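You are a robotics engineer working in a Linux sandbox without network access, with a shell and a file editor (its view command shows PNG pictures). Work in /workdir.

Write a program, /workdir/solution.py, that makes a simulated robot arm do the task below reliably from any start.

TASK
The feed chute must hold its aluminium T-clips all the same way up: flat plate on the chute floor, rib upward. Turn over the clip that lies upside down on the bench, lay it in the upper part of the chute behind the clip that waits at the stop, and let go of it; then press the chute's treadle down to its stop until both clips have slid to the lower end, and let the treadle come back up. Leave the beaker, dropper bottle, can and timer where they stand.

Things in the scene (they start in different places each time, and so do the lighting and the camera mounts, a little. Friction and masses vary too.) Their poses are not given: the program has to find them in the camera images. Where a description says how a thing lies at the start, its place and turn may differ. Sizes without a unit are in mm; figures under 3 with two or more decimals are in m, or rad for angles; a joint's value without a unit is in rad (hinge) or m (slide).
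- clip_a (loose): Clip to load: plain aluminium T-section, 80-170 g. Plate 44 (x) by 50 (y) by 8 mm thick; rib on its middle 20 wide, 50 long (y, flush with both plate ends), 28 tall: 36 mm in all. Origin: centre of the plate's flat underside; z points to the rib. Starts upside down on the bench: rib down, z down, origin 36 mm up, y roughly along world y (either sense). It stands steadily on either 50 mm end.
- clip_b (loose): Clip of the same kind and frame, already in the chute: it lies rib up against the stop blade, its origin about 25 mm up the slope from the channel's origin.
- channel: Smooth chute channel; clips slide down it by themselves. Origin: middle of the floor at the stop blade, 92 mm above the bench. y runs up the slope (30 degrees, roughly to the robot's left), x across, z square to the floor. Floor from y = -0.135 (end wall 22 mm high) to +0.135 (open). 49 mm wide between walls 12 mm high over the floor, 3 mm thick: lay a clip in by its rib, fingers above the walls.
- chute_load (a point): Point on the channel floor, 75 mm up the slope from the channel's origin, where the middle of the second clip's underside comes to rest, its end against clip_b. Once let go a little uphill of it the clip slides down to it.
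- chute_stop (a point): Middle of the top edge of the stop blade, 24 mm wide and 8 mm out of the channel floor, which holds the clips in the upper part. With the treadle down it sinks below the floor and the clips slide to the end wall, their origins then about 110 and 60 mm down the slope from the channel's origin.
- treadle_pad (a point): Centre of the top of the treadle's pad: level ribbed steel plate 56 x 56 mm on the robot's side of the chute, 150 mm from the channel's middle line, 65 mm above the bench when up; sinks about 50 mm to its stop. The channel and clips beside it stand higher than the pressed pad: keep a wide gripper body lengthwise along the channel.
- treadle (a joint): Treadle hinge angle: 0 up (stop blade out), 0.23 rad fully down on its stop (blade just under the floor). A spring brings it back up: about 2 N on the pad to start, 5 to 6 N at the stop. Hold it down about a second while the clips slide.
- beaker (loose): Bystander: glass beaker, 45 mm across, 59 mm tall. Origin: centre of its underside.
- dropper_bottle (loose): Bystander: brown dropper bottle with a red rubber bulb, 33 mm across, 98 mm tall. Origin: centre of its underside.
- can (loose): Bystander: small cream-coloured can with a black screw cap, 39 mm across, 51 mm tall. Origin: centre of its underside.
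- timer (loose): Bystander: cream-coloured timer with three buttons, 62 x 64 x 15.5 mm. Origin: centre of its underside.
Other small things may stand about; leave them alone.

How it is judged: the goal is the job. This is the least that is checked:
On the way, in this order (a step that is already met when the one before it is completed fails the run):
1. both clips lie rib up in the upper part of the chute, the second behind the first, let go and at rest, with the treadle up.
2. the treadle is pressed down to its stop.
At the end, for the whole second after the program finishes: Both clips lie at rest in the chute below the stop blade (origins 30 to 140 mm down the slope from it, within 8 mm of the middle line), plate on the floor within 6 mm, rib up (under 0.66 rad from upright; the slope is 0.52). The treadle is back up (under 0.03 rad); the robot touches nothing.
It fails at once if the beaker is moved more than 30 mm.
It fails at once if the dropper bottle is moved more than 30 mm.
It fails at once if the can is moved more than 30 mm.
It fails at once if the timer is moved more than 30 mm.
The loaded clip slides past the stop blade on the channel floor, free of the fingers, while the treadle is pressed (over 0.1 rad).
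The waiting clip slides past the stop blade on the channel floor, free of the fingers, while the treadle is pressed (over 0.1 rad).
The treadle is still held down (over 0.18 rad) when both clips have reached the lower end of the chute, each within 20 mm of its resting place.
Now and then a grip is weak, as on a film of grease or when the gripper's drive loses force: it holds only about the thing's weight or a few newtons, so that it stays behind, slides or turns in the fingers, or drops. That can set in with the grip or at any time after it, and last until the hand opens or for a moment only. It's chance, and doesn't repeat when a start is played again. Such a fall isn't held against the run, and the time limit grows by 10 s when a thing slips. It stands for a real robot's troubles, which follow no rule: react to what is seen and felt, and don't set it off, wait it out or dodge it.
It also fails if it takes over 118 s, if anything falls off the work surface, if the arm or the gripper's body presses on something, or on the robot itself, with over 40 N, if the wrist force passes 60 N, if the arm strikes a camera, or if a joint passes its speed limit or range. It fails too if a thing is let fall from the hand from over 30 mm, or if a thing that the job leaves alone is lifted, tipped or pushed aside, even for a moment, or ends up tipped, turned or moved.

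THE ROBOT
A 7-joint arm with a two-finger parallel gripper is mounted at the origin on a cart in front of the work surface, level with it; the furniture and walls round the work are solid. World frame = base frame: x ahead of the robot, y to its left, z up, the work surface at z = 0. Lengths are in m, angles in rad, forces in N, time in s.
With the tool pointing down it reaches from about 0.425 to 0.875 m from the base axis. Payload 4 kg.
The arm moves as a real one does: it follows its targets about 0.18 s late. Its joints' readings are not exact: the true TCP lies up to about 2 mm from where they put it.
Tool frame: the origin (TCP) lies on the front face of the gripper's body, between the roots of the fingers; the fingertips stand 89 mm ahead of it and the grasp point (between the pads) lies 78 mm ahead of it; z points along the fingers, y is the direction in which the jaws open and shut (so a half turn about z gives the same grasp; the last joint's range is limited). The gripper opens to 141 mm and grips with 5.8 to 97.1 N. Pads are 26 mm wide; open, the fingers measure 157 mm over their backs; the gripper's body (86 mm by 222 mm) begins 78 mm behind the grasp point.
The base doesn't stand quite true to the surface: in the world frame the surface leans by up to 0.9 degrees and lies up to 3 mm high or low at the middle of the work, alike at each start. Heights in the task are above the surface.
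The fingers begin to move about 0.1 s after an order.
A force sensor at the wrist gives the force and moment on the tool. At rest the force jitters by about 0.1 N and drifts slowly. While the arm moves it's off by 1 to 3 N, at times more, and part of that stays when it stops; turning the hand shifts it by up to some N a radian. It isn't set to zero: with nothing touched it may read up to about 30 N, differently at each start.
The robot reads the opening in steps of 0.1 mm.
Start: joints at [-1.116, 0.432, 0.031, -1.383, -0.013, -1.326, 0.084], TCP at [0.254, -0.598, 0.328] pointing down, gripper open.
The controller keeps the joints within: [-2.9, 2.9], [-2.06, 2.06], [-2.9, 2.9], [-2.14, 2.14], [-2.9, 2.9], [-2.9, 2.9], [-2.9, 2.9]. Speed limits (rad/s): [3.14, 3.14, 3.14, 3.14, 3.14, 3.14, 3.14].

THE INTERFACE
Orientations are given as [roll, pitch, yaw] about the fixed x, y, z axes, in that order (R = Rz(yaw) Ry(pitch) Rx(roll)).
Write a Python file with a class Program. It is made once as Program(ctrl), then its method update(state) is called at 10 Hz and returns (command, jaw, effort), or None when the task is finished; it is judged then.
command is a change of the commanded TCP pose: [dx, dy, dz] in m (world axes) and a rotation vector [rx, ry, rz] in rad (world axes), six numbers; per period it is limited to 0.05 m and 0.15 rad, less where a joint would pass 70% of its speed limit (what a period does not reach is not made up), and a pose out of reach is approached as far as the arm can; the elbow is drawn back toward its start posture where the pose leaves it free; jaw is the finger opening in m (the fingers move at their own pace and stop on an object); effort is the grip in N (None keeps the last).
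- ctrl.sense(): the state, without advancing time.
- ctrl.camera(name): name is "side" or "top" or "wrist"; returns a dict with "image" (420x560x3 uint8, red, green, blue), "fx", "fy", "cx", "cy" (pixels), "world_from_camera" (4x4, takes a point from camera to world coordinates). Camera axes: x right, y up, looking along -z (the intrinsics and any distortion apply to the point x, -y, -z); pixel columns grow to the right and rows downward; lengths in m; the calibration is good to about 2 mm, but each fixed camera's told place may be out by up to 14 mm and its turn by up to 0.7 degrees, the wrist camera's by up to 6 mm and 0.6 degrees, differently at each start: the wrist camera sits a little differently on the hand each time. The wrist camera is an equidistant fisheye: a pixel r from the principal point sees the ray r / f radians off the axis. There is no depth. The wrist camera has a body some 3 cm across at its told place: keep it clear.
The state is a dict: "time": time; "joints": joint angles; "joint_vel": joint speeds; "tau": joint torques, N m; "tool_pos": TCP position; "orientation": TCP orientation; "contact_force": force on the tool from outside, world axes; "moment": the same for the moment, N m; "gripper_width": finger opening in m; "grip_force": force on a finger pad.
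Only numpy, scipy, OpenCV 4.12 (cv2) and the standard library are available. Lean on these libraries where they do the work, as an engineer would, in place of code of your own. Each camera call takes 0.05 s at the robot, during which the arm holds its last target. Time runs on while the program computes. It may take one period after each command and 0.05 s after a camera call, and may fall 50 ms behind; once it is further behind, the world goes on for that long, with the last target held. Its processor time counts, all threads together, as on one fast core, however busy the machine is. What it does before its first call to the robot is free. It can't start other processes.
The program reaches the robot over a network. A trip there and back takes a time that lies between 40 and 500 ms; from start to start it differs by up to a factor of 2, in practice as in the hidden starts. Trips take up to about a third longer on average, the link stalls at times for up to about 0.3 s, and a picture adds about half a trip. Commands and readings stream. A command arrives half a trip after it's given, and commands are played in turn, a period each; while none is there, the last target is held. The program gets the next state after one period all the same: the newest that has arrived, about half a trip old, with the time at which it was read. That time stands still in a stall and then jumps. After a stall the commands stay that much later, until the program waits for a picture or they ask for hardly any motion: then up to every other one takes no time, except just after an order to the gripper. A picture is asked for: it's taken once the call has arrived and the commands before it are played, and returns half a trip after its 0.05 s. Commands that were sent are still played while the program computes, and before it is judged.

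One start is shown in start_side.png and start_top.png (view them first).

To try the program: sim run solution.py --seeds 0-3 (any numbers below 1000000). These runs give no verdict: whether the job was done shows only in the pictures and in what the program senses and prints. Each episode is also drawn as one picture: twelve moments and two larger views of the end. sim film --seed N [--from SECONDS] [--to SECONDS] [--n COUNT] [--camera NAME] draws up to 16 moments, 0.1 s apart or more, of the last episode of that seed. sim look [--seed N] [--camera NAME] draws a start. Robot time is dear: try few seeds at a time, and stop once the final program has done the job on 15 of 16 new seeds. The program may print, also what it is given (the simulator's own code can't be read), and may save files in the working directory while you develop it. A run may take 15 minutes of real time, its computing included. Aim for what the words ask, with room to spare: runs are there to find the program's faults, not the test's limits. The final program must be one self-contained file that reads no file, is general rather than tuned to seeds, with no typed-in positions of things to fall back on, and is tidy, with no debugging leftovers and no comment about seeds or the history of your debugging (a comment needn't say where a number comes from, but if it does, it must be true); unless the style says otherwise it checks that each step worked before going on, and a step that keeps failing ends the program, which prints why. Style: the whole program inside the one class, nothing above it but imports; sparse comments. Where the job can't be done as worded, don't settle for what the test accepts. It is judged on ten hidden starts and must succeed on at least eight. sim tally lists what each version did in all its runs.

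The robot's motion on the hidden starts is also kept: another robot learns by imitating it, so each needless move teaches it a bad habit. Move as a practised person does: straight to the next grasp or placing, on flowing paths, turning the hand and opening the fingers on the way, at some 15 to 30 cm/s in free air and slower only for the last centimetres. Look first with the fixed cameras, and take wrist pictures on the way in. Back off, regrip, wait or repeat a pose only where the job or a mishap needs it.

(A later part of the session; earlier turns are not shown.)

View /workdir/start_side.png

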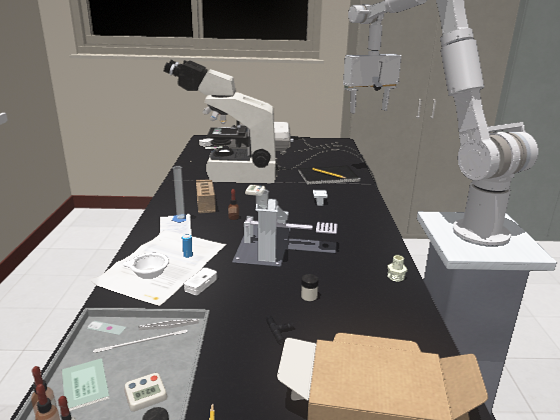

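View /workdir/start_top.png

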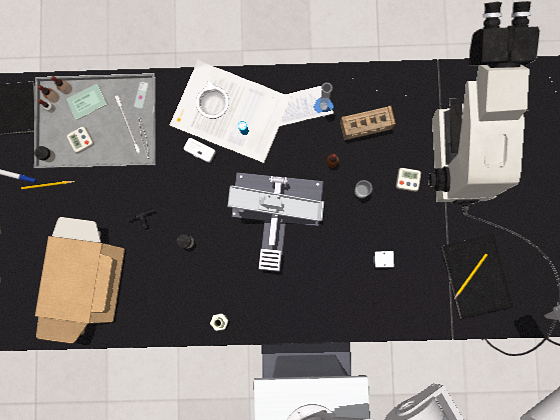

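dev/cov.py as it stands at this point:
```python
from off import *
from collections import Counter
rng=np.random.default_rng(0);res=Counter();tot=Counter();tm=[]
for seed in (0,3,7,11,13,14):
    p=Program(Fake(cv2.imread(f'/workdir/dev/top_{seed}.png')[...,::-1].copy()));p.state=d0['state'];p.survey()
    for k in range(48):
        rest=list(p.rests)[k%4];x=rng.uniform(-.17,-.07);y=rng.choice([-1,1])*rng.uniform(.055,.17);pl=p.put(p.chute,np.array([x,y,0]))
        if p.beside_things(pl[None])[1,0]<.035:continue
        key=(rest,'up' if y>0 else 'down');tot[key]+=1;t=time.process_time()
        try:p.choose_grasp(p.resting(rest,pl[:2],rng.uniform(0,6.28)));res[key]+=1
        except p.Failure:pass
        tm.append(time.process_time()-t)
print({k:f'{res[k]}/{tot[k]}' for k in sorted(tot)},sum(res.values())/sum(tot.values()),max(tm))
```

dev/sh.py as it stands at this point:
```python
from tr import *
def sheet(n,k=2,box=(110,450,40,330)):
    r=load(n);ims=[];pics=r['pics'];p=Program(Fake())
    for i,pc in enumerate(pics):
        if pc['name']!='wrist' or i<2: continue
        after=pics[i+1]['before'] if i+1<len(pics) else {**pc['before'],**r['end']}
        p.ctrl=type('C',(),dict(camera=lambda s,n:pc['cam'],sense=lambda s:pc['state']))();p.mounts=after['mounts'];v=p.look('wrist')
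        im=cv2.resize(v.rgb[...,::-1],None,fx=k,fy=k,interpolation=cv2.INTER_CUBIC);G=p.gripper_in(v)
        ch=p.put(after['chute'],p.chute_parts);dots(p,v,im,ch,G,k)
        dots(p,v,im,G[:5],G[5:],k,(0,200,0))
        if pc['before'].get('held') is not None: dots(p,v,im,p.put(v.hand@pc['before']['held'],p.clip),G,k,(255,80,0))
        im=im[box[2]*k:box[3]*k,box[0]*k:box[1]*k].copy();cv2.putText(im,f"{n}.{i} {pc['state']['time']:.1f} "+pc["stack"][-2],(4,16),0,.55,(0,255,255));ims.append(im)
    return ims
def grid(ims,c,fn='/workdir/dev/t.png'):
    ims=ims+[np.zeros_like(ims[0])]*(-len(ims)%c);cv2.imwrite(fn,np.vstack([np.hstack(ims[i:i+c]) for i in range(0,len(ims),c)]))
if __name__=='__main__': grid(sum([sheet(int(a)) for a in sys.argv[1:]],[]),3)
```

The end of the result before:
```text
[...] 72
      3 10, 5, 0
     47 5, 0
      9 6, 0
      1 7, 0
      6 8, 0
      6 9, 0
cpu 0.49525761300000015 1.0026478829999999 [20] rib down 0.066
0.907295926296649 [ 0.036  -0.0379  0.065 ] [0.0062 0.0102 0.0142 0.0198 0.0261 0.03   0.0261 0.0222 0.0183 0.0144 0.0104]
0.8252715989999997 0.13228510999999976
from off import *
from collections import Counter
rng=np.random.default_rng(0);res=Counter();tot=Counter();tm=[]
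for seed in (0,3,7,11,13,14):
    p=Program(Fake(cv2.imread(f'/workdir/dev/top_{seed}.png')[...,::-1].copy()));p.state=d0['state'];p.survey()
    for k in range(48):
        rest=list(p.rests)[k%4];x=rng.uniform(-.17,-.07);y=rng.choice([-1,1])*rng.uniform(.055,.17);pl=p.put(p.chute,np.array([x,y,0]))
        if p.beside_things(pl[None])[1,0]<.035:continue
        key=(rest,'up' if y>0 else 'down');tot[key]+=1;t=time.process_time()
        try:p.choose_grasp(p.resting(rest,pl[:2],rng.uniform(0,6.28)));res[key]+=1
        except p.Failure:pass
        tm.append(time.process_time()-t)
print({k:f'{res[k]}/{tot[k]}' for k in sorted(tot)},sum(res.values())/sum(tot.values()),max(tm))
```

```bash
cd /workdir && awk 'length>120{print FILENAME": "FNR": "length}' solution.py; sim run solution.py --seeds 100-103; sim tally | tail -2
```

```text
seed 100: ran (24.27 s, 0.27 s of it while the program computed)
  peaks (forces smoothed over 0.04 s; joint_speed as a share of its limit): {'wrist_N': 22.88, 'joint_speed': 0.5}
  printed:
    Done: both clips lie at the lower end and the treadle is up.
seed 101: ran (25.72 s, 0.3 s of it while the program computed)
  peaks (forces smoothed over 0.04 s; joint_speed as a share of its limit): {'wrist_N': 22.72, 'joint_speed': 0.46}
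  printed:
    Done: both clips lie at the lower end and the treadle is up.
seed 102: ran (25.59 s, 0.33 s of it while the program computed)
  peaks (forces smoothed over 0.04 s; joint_speed as a share of its limit): {'wrist_N': 22.25, 'joint_speed': 0.46}
  printed:
    Done: both clips lie at the lower end and the treadle is up.
seed 103: ran (25.97 s, 0.31 s of it while the program computed)
  peaks (forces smoothed over 0.04 s; joint_speed as a share of its limit): {'wrist_N': 24.2, 'joint_speed': 0.45}
  printed:
    Done: both clips lie at the lower end and the treadle is up.
seed 100 drawn, picture: /workdir/pics/film_23_100.png
seed 101 drawn, picture: /workdir/pics/film_23_101.png
seed 102 drawn, picture: /workdir/pics/film_23_102.png
seed 103 drawn, picture: /workdir/pics/film_23_103.png
4 run
version 8, dev/run.py: 1 runs, on seeds 13; peak wrist force 32 N, highest fall 114 mm, largest shift of a thing to be left alone 96 mm
version 9, solution.py as it stands: 4 runs, on seeds 100-103; peak wrist force 24 N, highest fall 11 mm, largest shift of a thing to be left alone 0 mm
```

View /workdir/pics/film_23_100.png

```bash
cd /workdir && cat > dev/ends.py <<'EOF'
import cv2,sys,glob,numpy as np
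ims=[]
for s in sys.argv[1:]:
    f=max(glob.glob(f'/workdir/pics/film_*_{s}.png'),key=lambda x:int(x.split('_')[1]));im=cv2.imread(f)[675:].copy();cv2.putText(im,s,(500,440),0,1,(0,255,0),2);ims.append(im)
ims+=[np.zeros_like(ims[0])]*(len(ims)%2)
cv2.imwrite('/workdir/dev/t.png',np.vstack([np.hstack(ims[i:i+2]) for i in range(0,len(ims),2)]))
EOF
python3 dev/ends.py 100 101 102 103
```

View /workdir/dev/t.png

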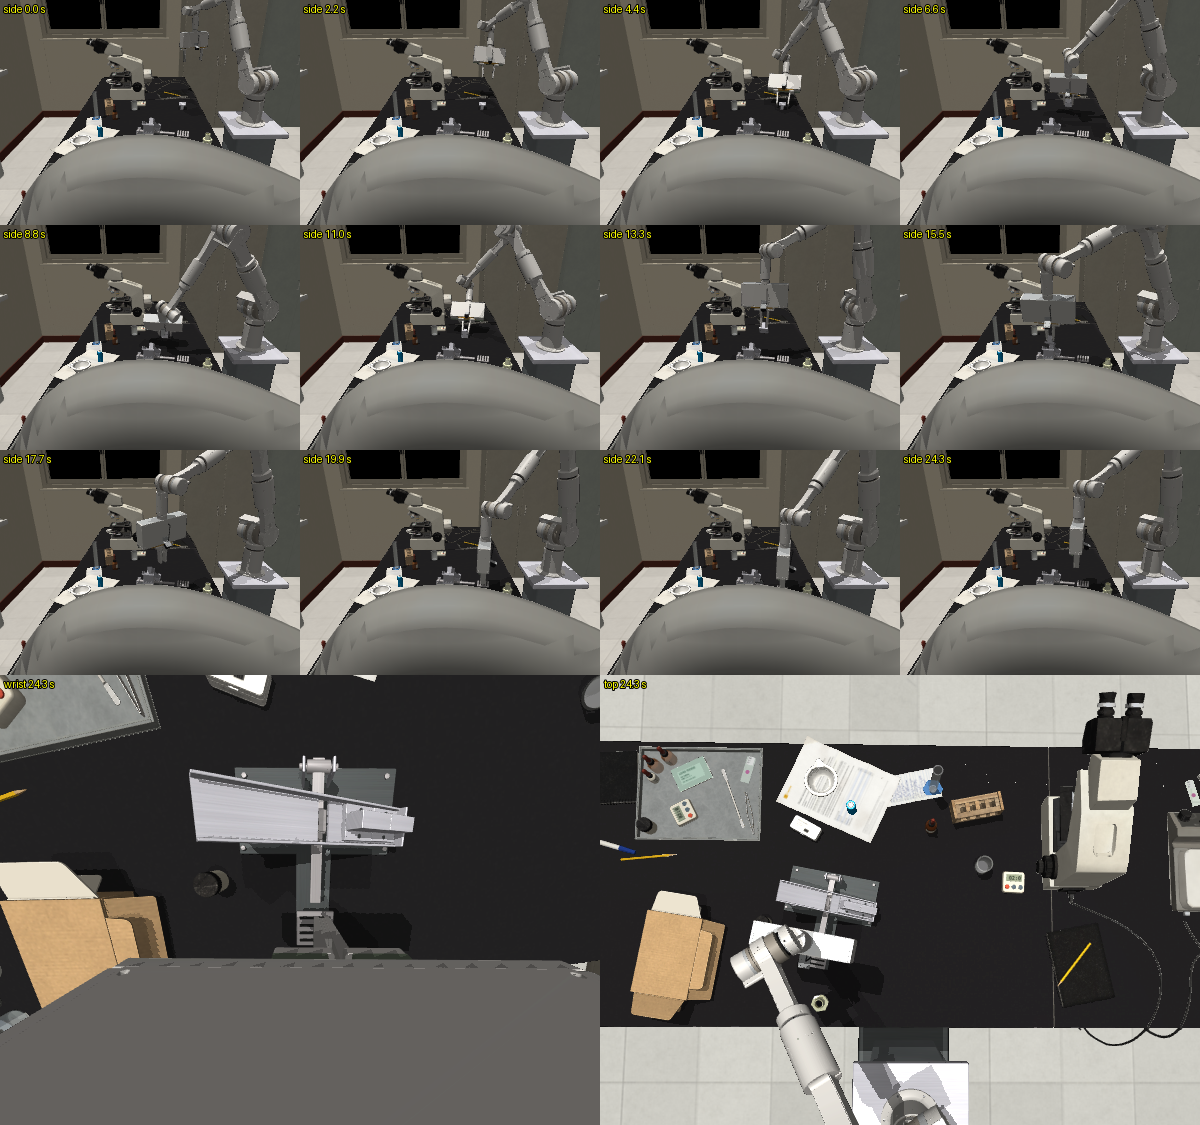

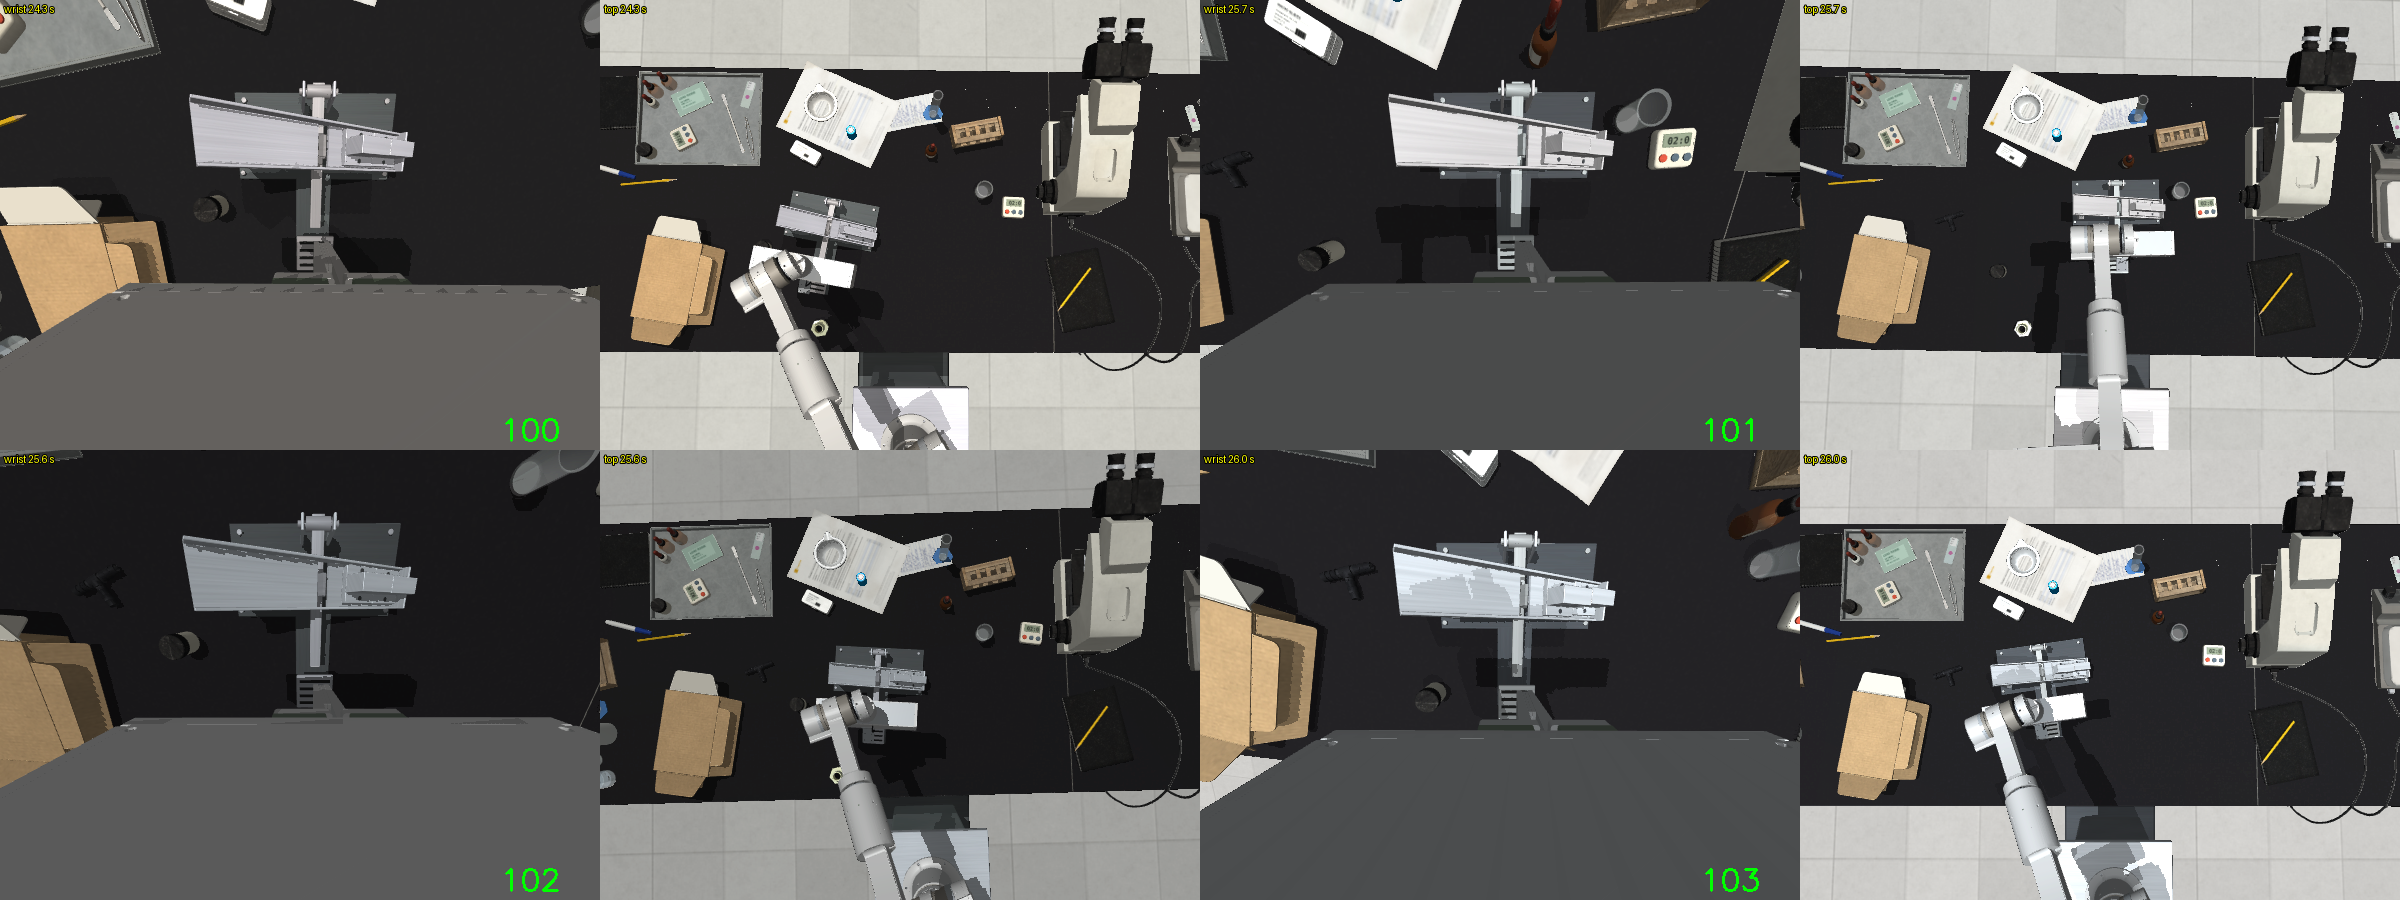

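```bash
cd /workdir && sim run solution.py --seeds 104-109 | grep -v drawn; sim tally | tail -1; python3 dev/ends.py 104 105 106 107 108 109
```

View /workdir/dev/t.png

```text
seed 104: ran (26.98 s, 0.38 s of it while the program computed)
  peaks (forces smoothed over 0.04 s; joint_speed as a share of its limit): {'wrist_N': 25.7, 'joint_speed': 0.47}
  printed:
    Done: both clips lie at the lower end and the treadle is up.
seed 105: ran (25.09 s, 0.24 s of it while the program computed)
  peaks (forces smoothed over 0.04 s; joint_speed as a share of its limit): {'wrist_N': 22.2, 'joint_speed': 0.47}
  printed:
    Done: both clips lie at the lower end and the treadle is up.
seed 106: ran (24.85 s, 0.4 s of it while the program computed)
  peaks (forces smoothed over 0.04 s; joint_speed as a share of its limit): {'wrist_N': 20.4, 'joint_speed': 0.48}
  printed:
    Done: both clips lie at the lower end and the treadle is up.
seed 107: ran (24.68 s, 0.28 s of it while the program computed)
  peaks (forces smoothed over 0.04 s; joint_speed as a share of its limit): {'wrist_N': 22.23, 'joint_speed': 0.47}
  printed:
    Done: both clips lie at the lower end and the treadle is up.
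seed 108: ran (24.92 s, 0.39 s of it while the program computed)
  peaks (forces smoothed over 0.04 s; joint_speed as a share of its limit): {'wrist_N': 21.96, 'joint_speed': 0.52}
  printed:
    Done: both clips lie at the lower end and the treadle is up.
seed 109: ran (25.09 s, 0.23 s of it while the program computed)
  peaks (forces smoothed over 0.04 s; joint_speed as a share of its limit): {'wrist_N': 22.68, 'joint_speed': 0.51}
  printed:
    Done: both clips lie at the lower end and the treadle is up.
6 run
version 9, solution.py as it stands: 10 runs, on seeds 100-109; peak wrist force 26 N, highest fall 11 mm, largest shift of a thing to be left alone 0 mm
```

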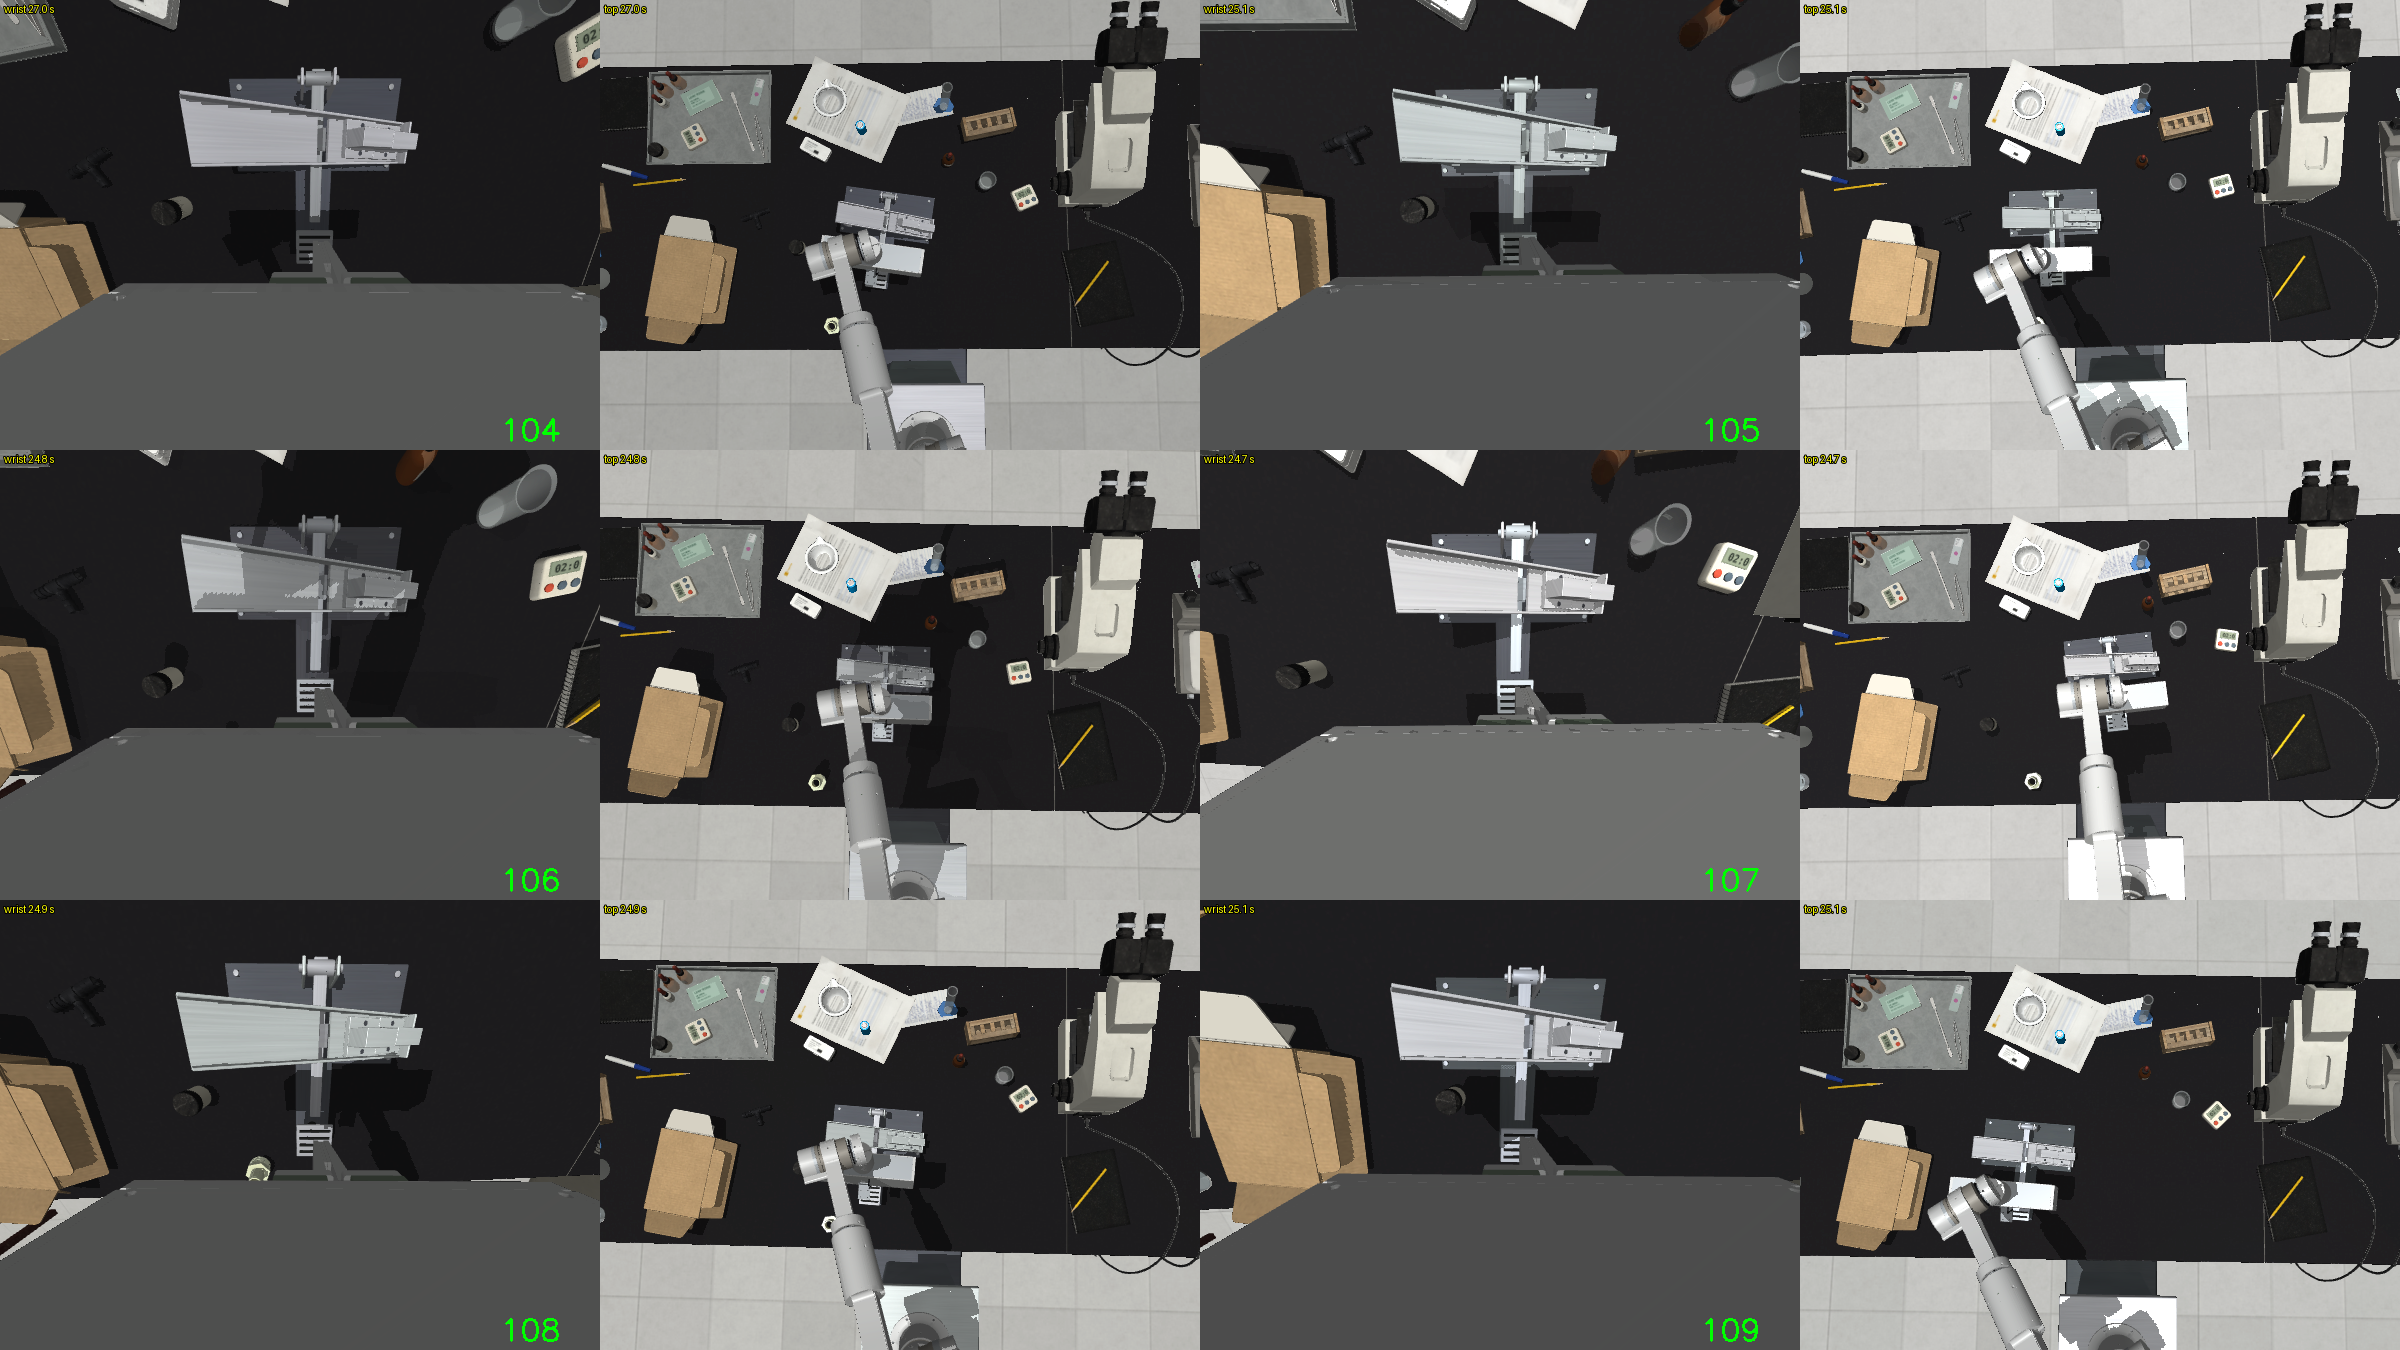

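```bash
cd /workdir && sim run solution.py --seeds 110-115 | grep -v drawn; sim tally | tail -1; python3 dev/ends.py 110 111 112 113 114 115
```

View /workdir/dev/t.png

```text
seed 110: ran (25.34 s, 0.35 s of it while the program computed)
  peaks (forces smoothed over 0.04 s; joint_speed as a share of its limit): {'wrist_N': 22.03, 'joint_speed': 0.45}
  printed:
    Done: both clips lie at the lower end and the treadle is up.
seed 111: ran (24.37 s, 0.28 s of it while the program computed)
  peaks (forces smoothed over 0.04 s; joint_speed as a share of its limit): {'wrist_N': 19.48, 'joint_speed': 0.51}
  printed:
    Done: both clips lie at the lower end and the treadle is up.
seed 112: ran (29.84 s, 0.43 s of it while the program computed)
  peaks (forces smoothed over 0.04 s; joint_speed as a share of its limit): {'wrist_N': 23.22, 'joint_speed': 0.46}
  printed:
    Done: both clips lie at the lower end and the treadle is up.
seed 113: ran (26.37 s, 0.32 s of it while the program computed)
  peaks (forces smoothed over 0.04 s; joint_speed as a share of its limit): {'wrist_N': 22.0, 'joint_speed': 0.44}
  printed:
    Done: both clips lie at the lower end and the treadle is up.
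seed 114: ran (24.68 s, 0.24 s of it while the program computed)
  peaks (forces smoothed over 0.04 s; joint_speed as a share of its limit): {'wrist_N': 19.74, 'joint_speed': 0.47}
  printed:
    Done: both clips lie at the lower end and the treadle is up.
seed 115: ran (24.65 s, 0.28 s of it while the program computed)
  peaks (forces smoothed over 0.04 s; joint_speed as a share of its limit): {'wrist_N': 21.5, 'joint_speed': 0.48}
  printed:
    Done: both clips lie at the lower end and the treadle is up.
6 run
version 9, solution.py as it stands: 16 runs, on seeds 100-115; peak wrist force 26 N, highest fall 11 mm, largest shift of a thing to be left alone 0 mm
```

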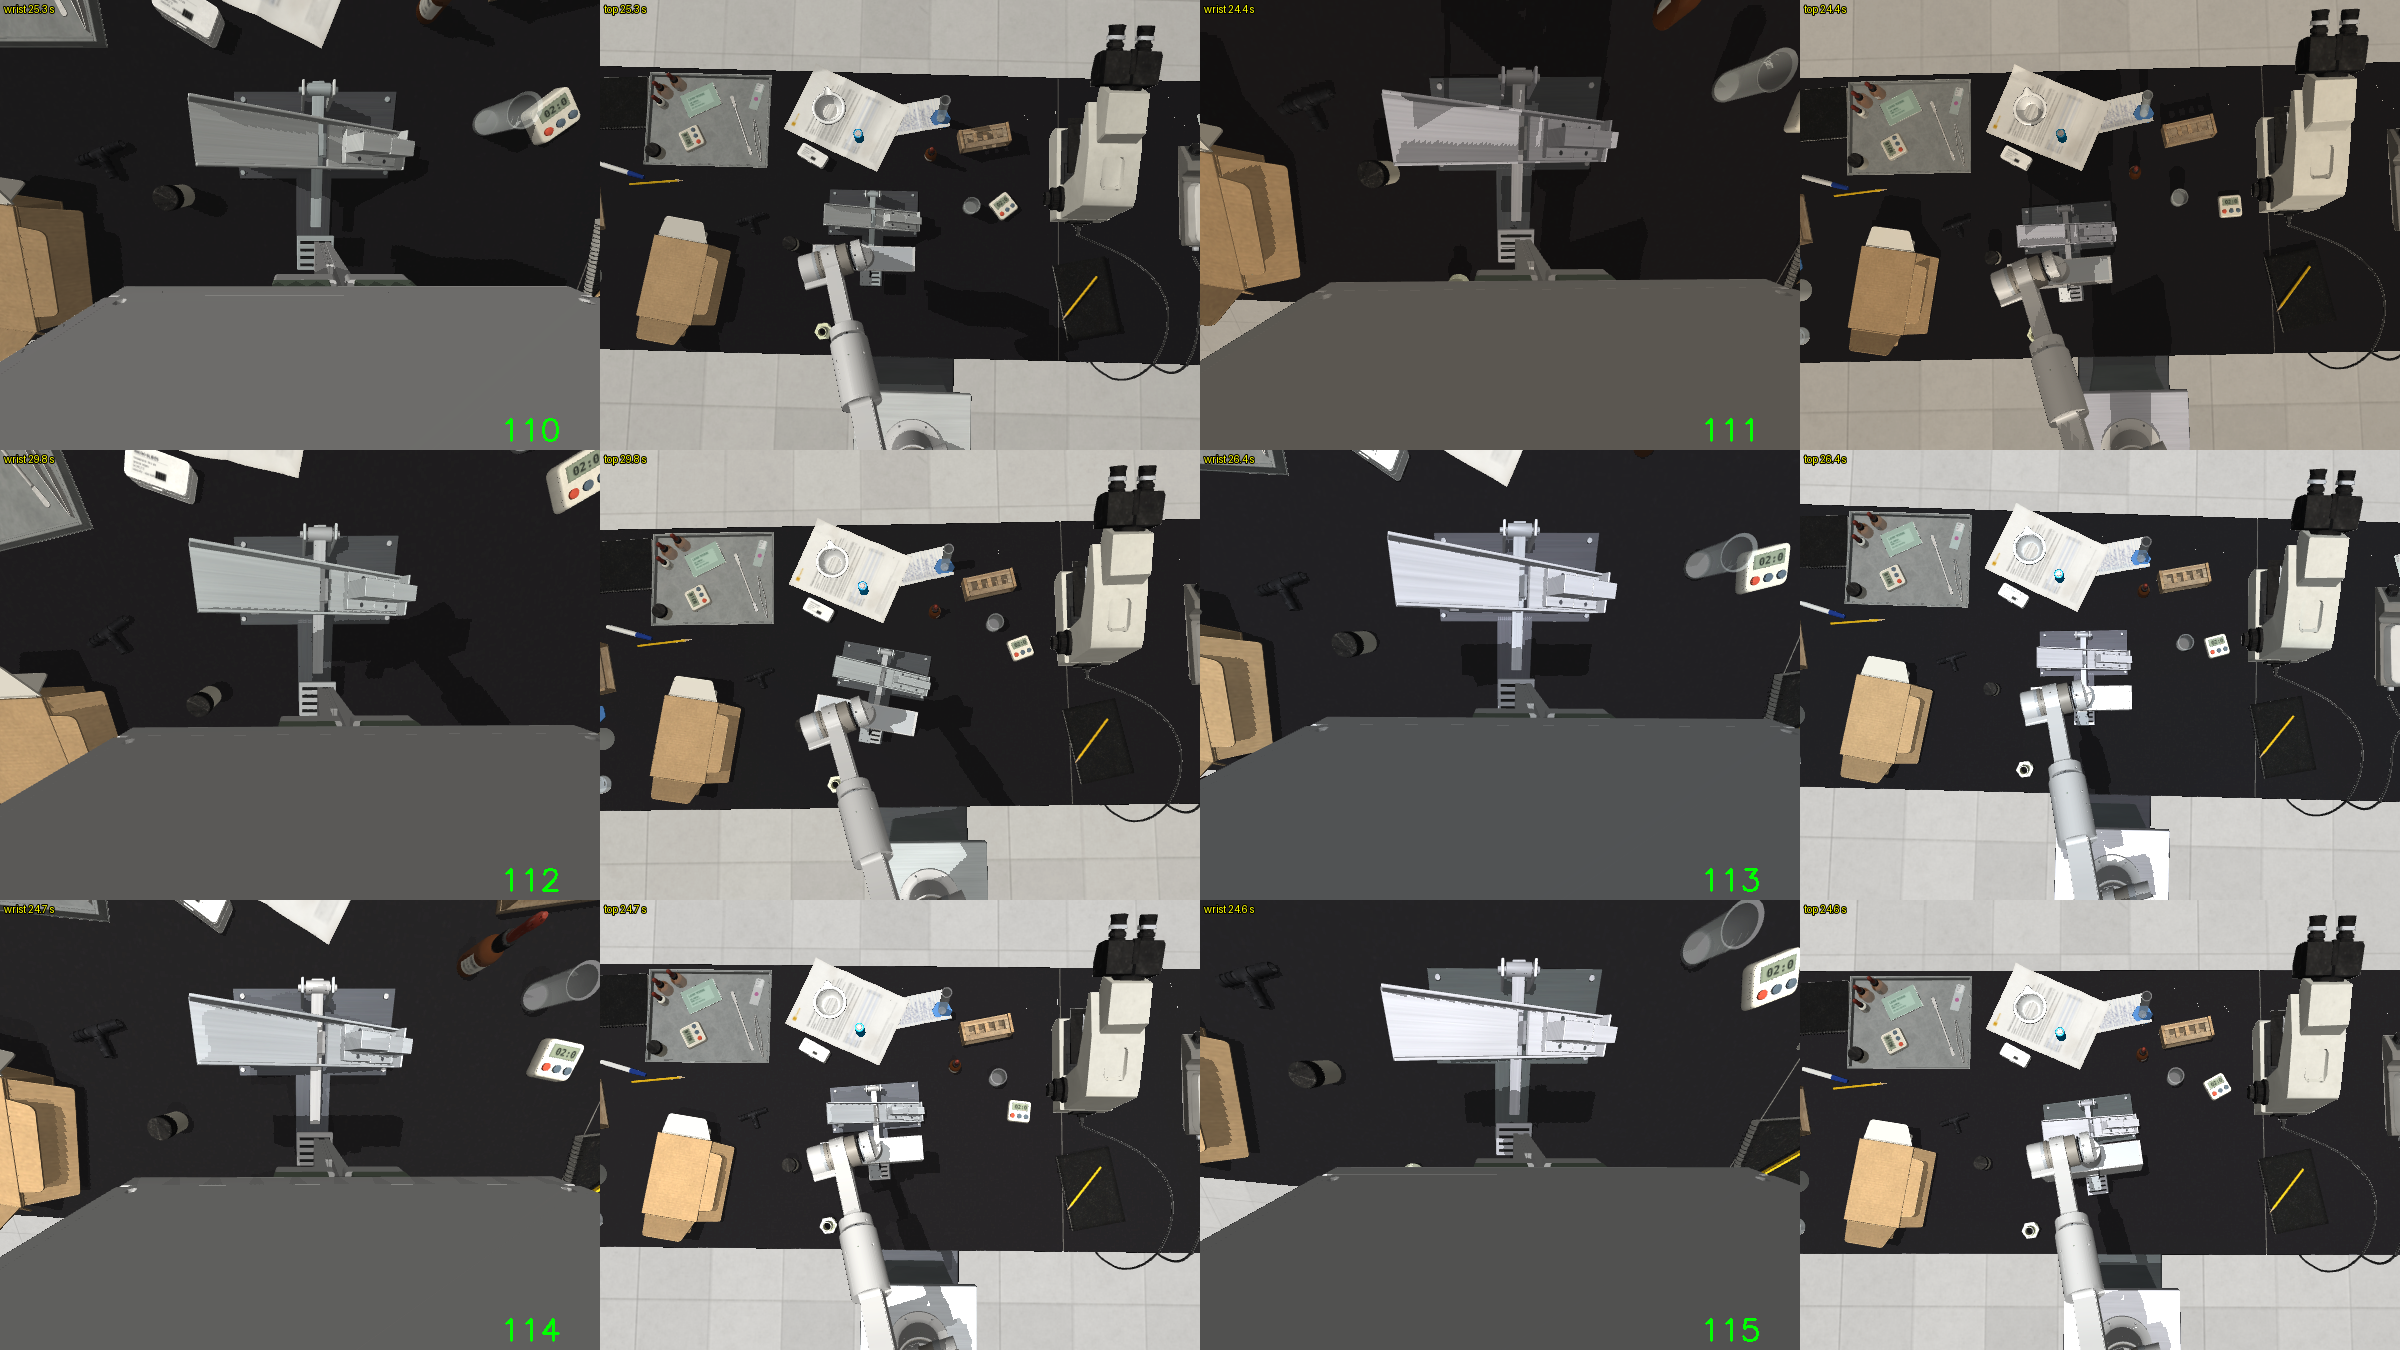

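```bash
cd /workdir && sim film --seed 112 --from 3 --to 18 --n 16 --camera wrist; sim tally; grep -nE "open\(|pickle|seed|debug|TODO|import " solution.py; grep -n "#" solution.py | grep -v -- "-----"
```

```text
picture: /workdir/pics/part_0_112.png
version 1, dev/p0.py: 1 runs, on seeds 0; peak wrist force 0 N, highest fall 0 mm, largest shift of a thing to be left alone 0 mm
version 2, dev/p1.py: 1 runs, on seeds 0; peak wrist force 3 N, highest fall 0 mm, largest shift of a thing to be left alone 0 mm
version 3, dev/run.py: 1 runs, on seeds 0; peak wrist force 24 N, highest fall 8 mm, largest shift of a thing to be left alone 0 mm
version 4, dev/run.py: 4 runs, on seeds 1-4; peak wrist force 24 N, highest fall 10 mm, largest shift of a thing to be left alone 0 mm
version 5, dev/run.py: 4 runs, on seeds 5-8; peak wrist force 29 N, highest fall 10 mm, largest shift of a thing to be left alone 0 mm
version 6, dev/run.py: 4 runs, on seeds 9-12; peak wrist force 25 N, highest fall 53 mm, largest shift of a thing to be left alone 0 mm
version 7, dev/run.py: 3 runs, on seeds 13-15; peak wrist force 24 N, highest fall 86 mm, largest shift of a thing to be left alone 0 mm
version 8, dev/run.py: 1 runs, on seeds 13; peak wrist force 32 N, highest fall 114 mm, largest shift of a thing to be left alone 96 mm
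version 9, solution.py as it stands: 16 runs, on seeds 100-115; peak wrist force 26 N, highest fall 11 mm, largest shift of a thing to be left alone 0 mm
1:import itertools
2:from types import SimpleNamespace
4:import cv2
5:import numpy as np
6:from scipy.interpolate import BSpline
7:from scipy.ndimage import map_coordinates, maximum_filter1d
8:from scipy.optimize import least_squares
9:from scipy.spatial.transform import Rotation
27:    RAMP_UP, RAMP_DOWN = 0.5, 0.75  # seconds to and from full speed
35:    DOWN = np.array([[0.0, -1, 0], [-1, 0, 0], [0, 0, -1]])  # fingers down, jaws along x, camera toward -y
45:        self.held = self.held_width = None  # the clip's pose in the hand, and the opening that holds it
613:        solid &= ~(white & (np.abs(pixels * scale ** 2 - 0.0042) < 0.0008))[labels]  # the timer is flat
614:        # The can's black cap and the black knobs of big things hardly show against the bench, hence wider rims.
650:        # Depth shows poorly, so it is left nearly as gripped unless the outline does not fit that way.
867:        # In pictures the clip's outline lies a trifle inside its nominal size.
874:        # The chute's frame lies on the bench under the channel's origin.
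881:        # The channel's sides are mostly in shade, so close up it is known by the tops of its walls.
893:        # Points (x, y, z, radius) that cover the gripper's body, its camera, the wrist and the fingers.
910:            # The fingertips stay 14.5 mm above the plate's underside, and so above the channel's walls.
917:        # The rest only shift the clip out of a tight place, or turn it off its side.
```

View /workdir/pics/part_0_112.png

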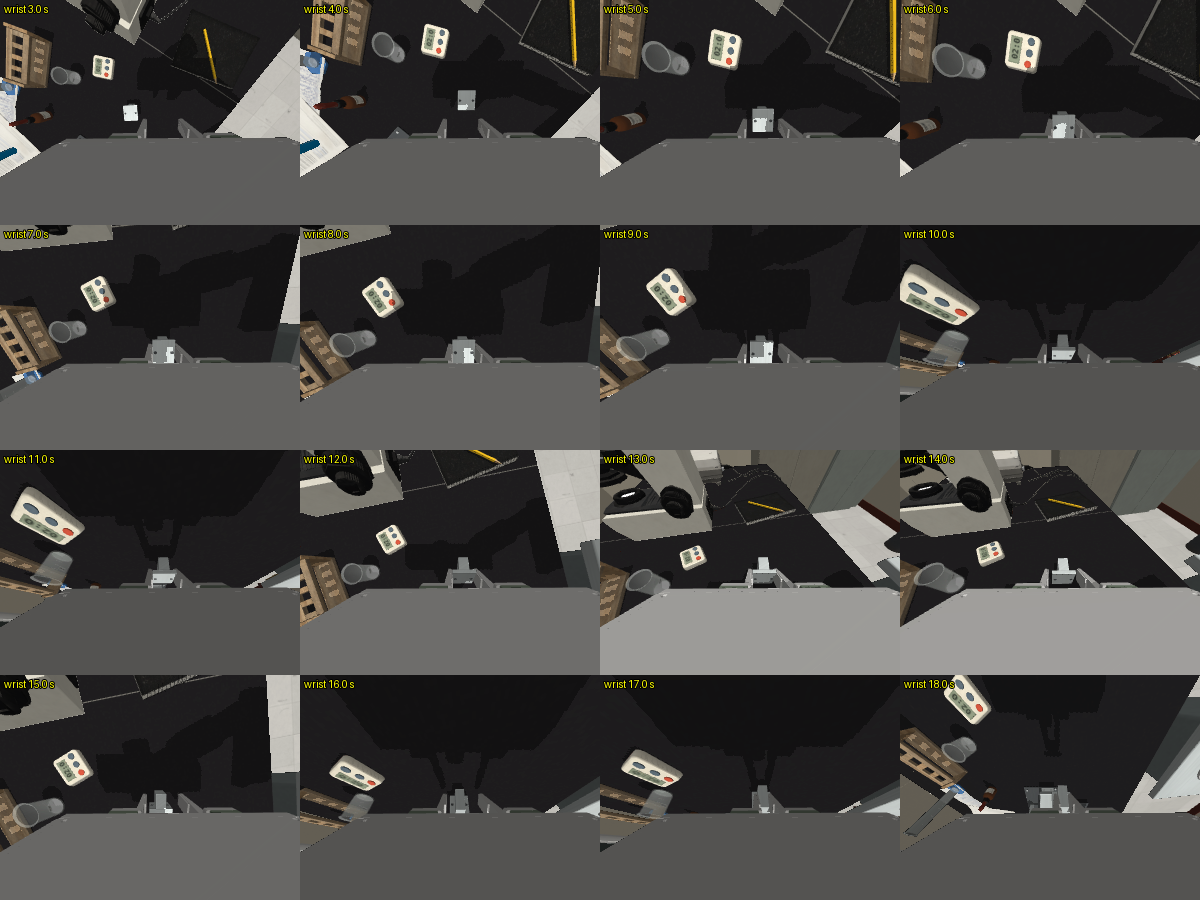

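```bash
cd /workdir/dev && OMP_NUM_THREADS=1 python3 cov.py; cd ..; sim tally | tail -1
```

```text
{('end', 'down'): '26/30', ('end', 'up'): '29/34', ('rib down', 'down'): '39/39', ('rib down', 'up'): '24/27', ('rib up', 'down'): '19/26', ('rib up', 'up'): '26/35', ('side', 'down'): '30/34', ('side', 'up'): '24/30'} 0.8509803921568627 4.224575131000009
version 9, solution.py as it stands: 16 runs, on seeds 100-115; peak wrist force 26 N, highest fall 11 mm, largest shift of a thing to be left alone 0 mm
```

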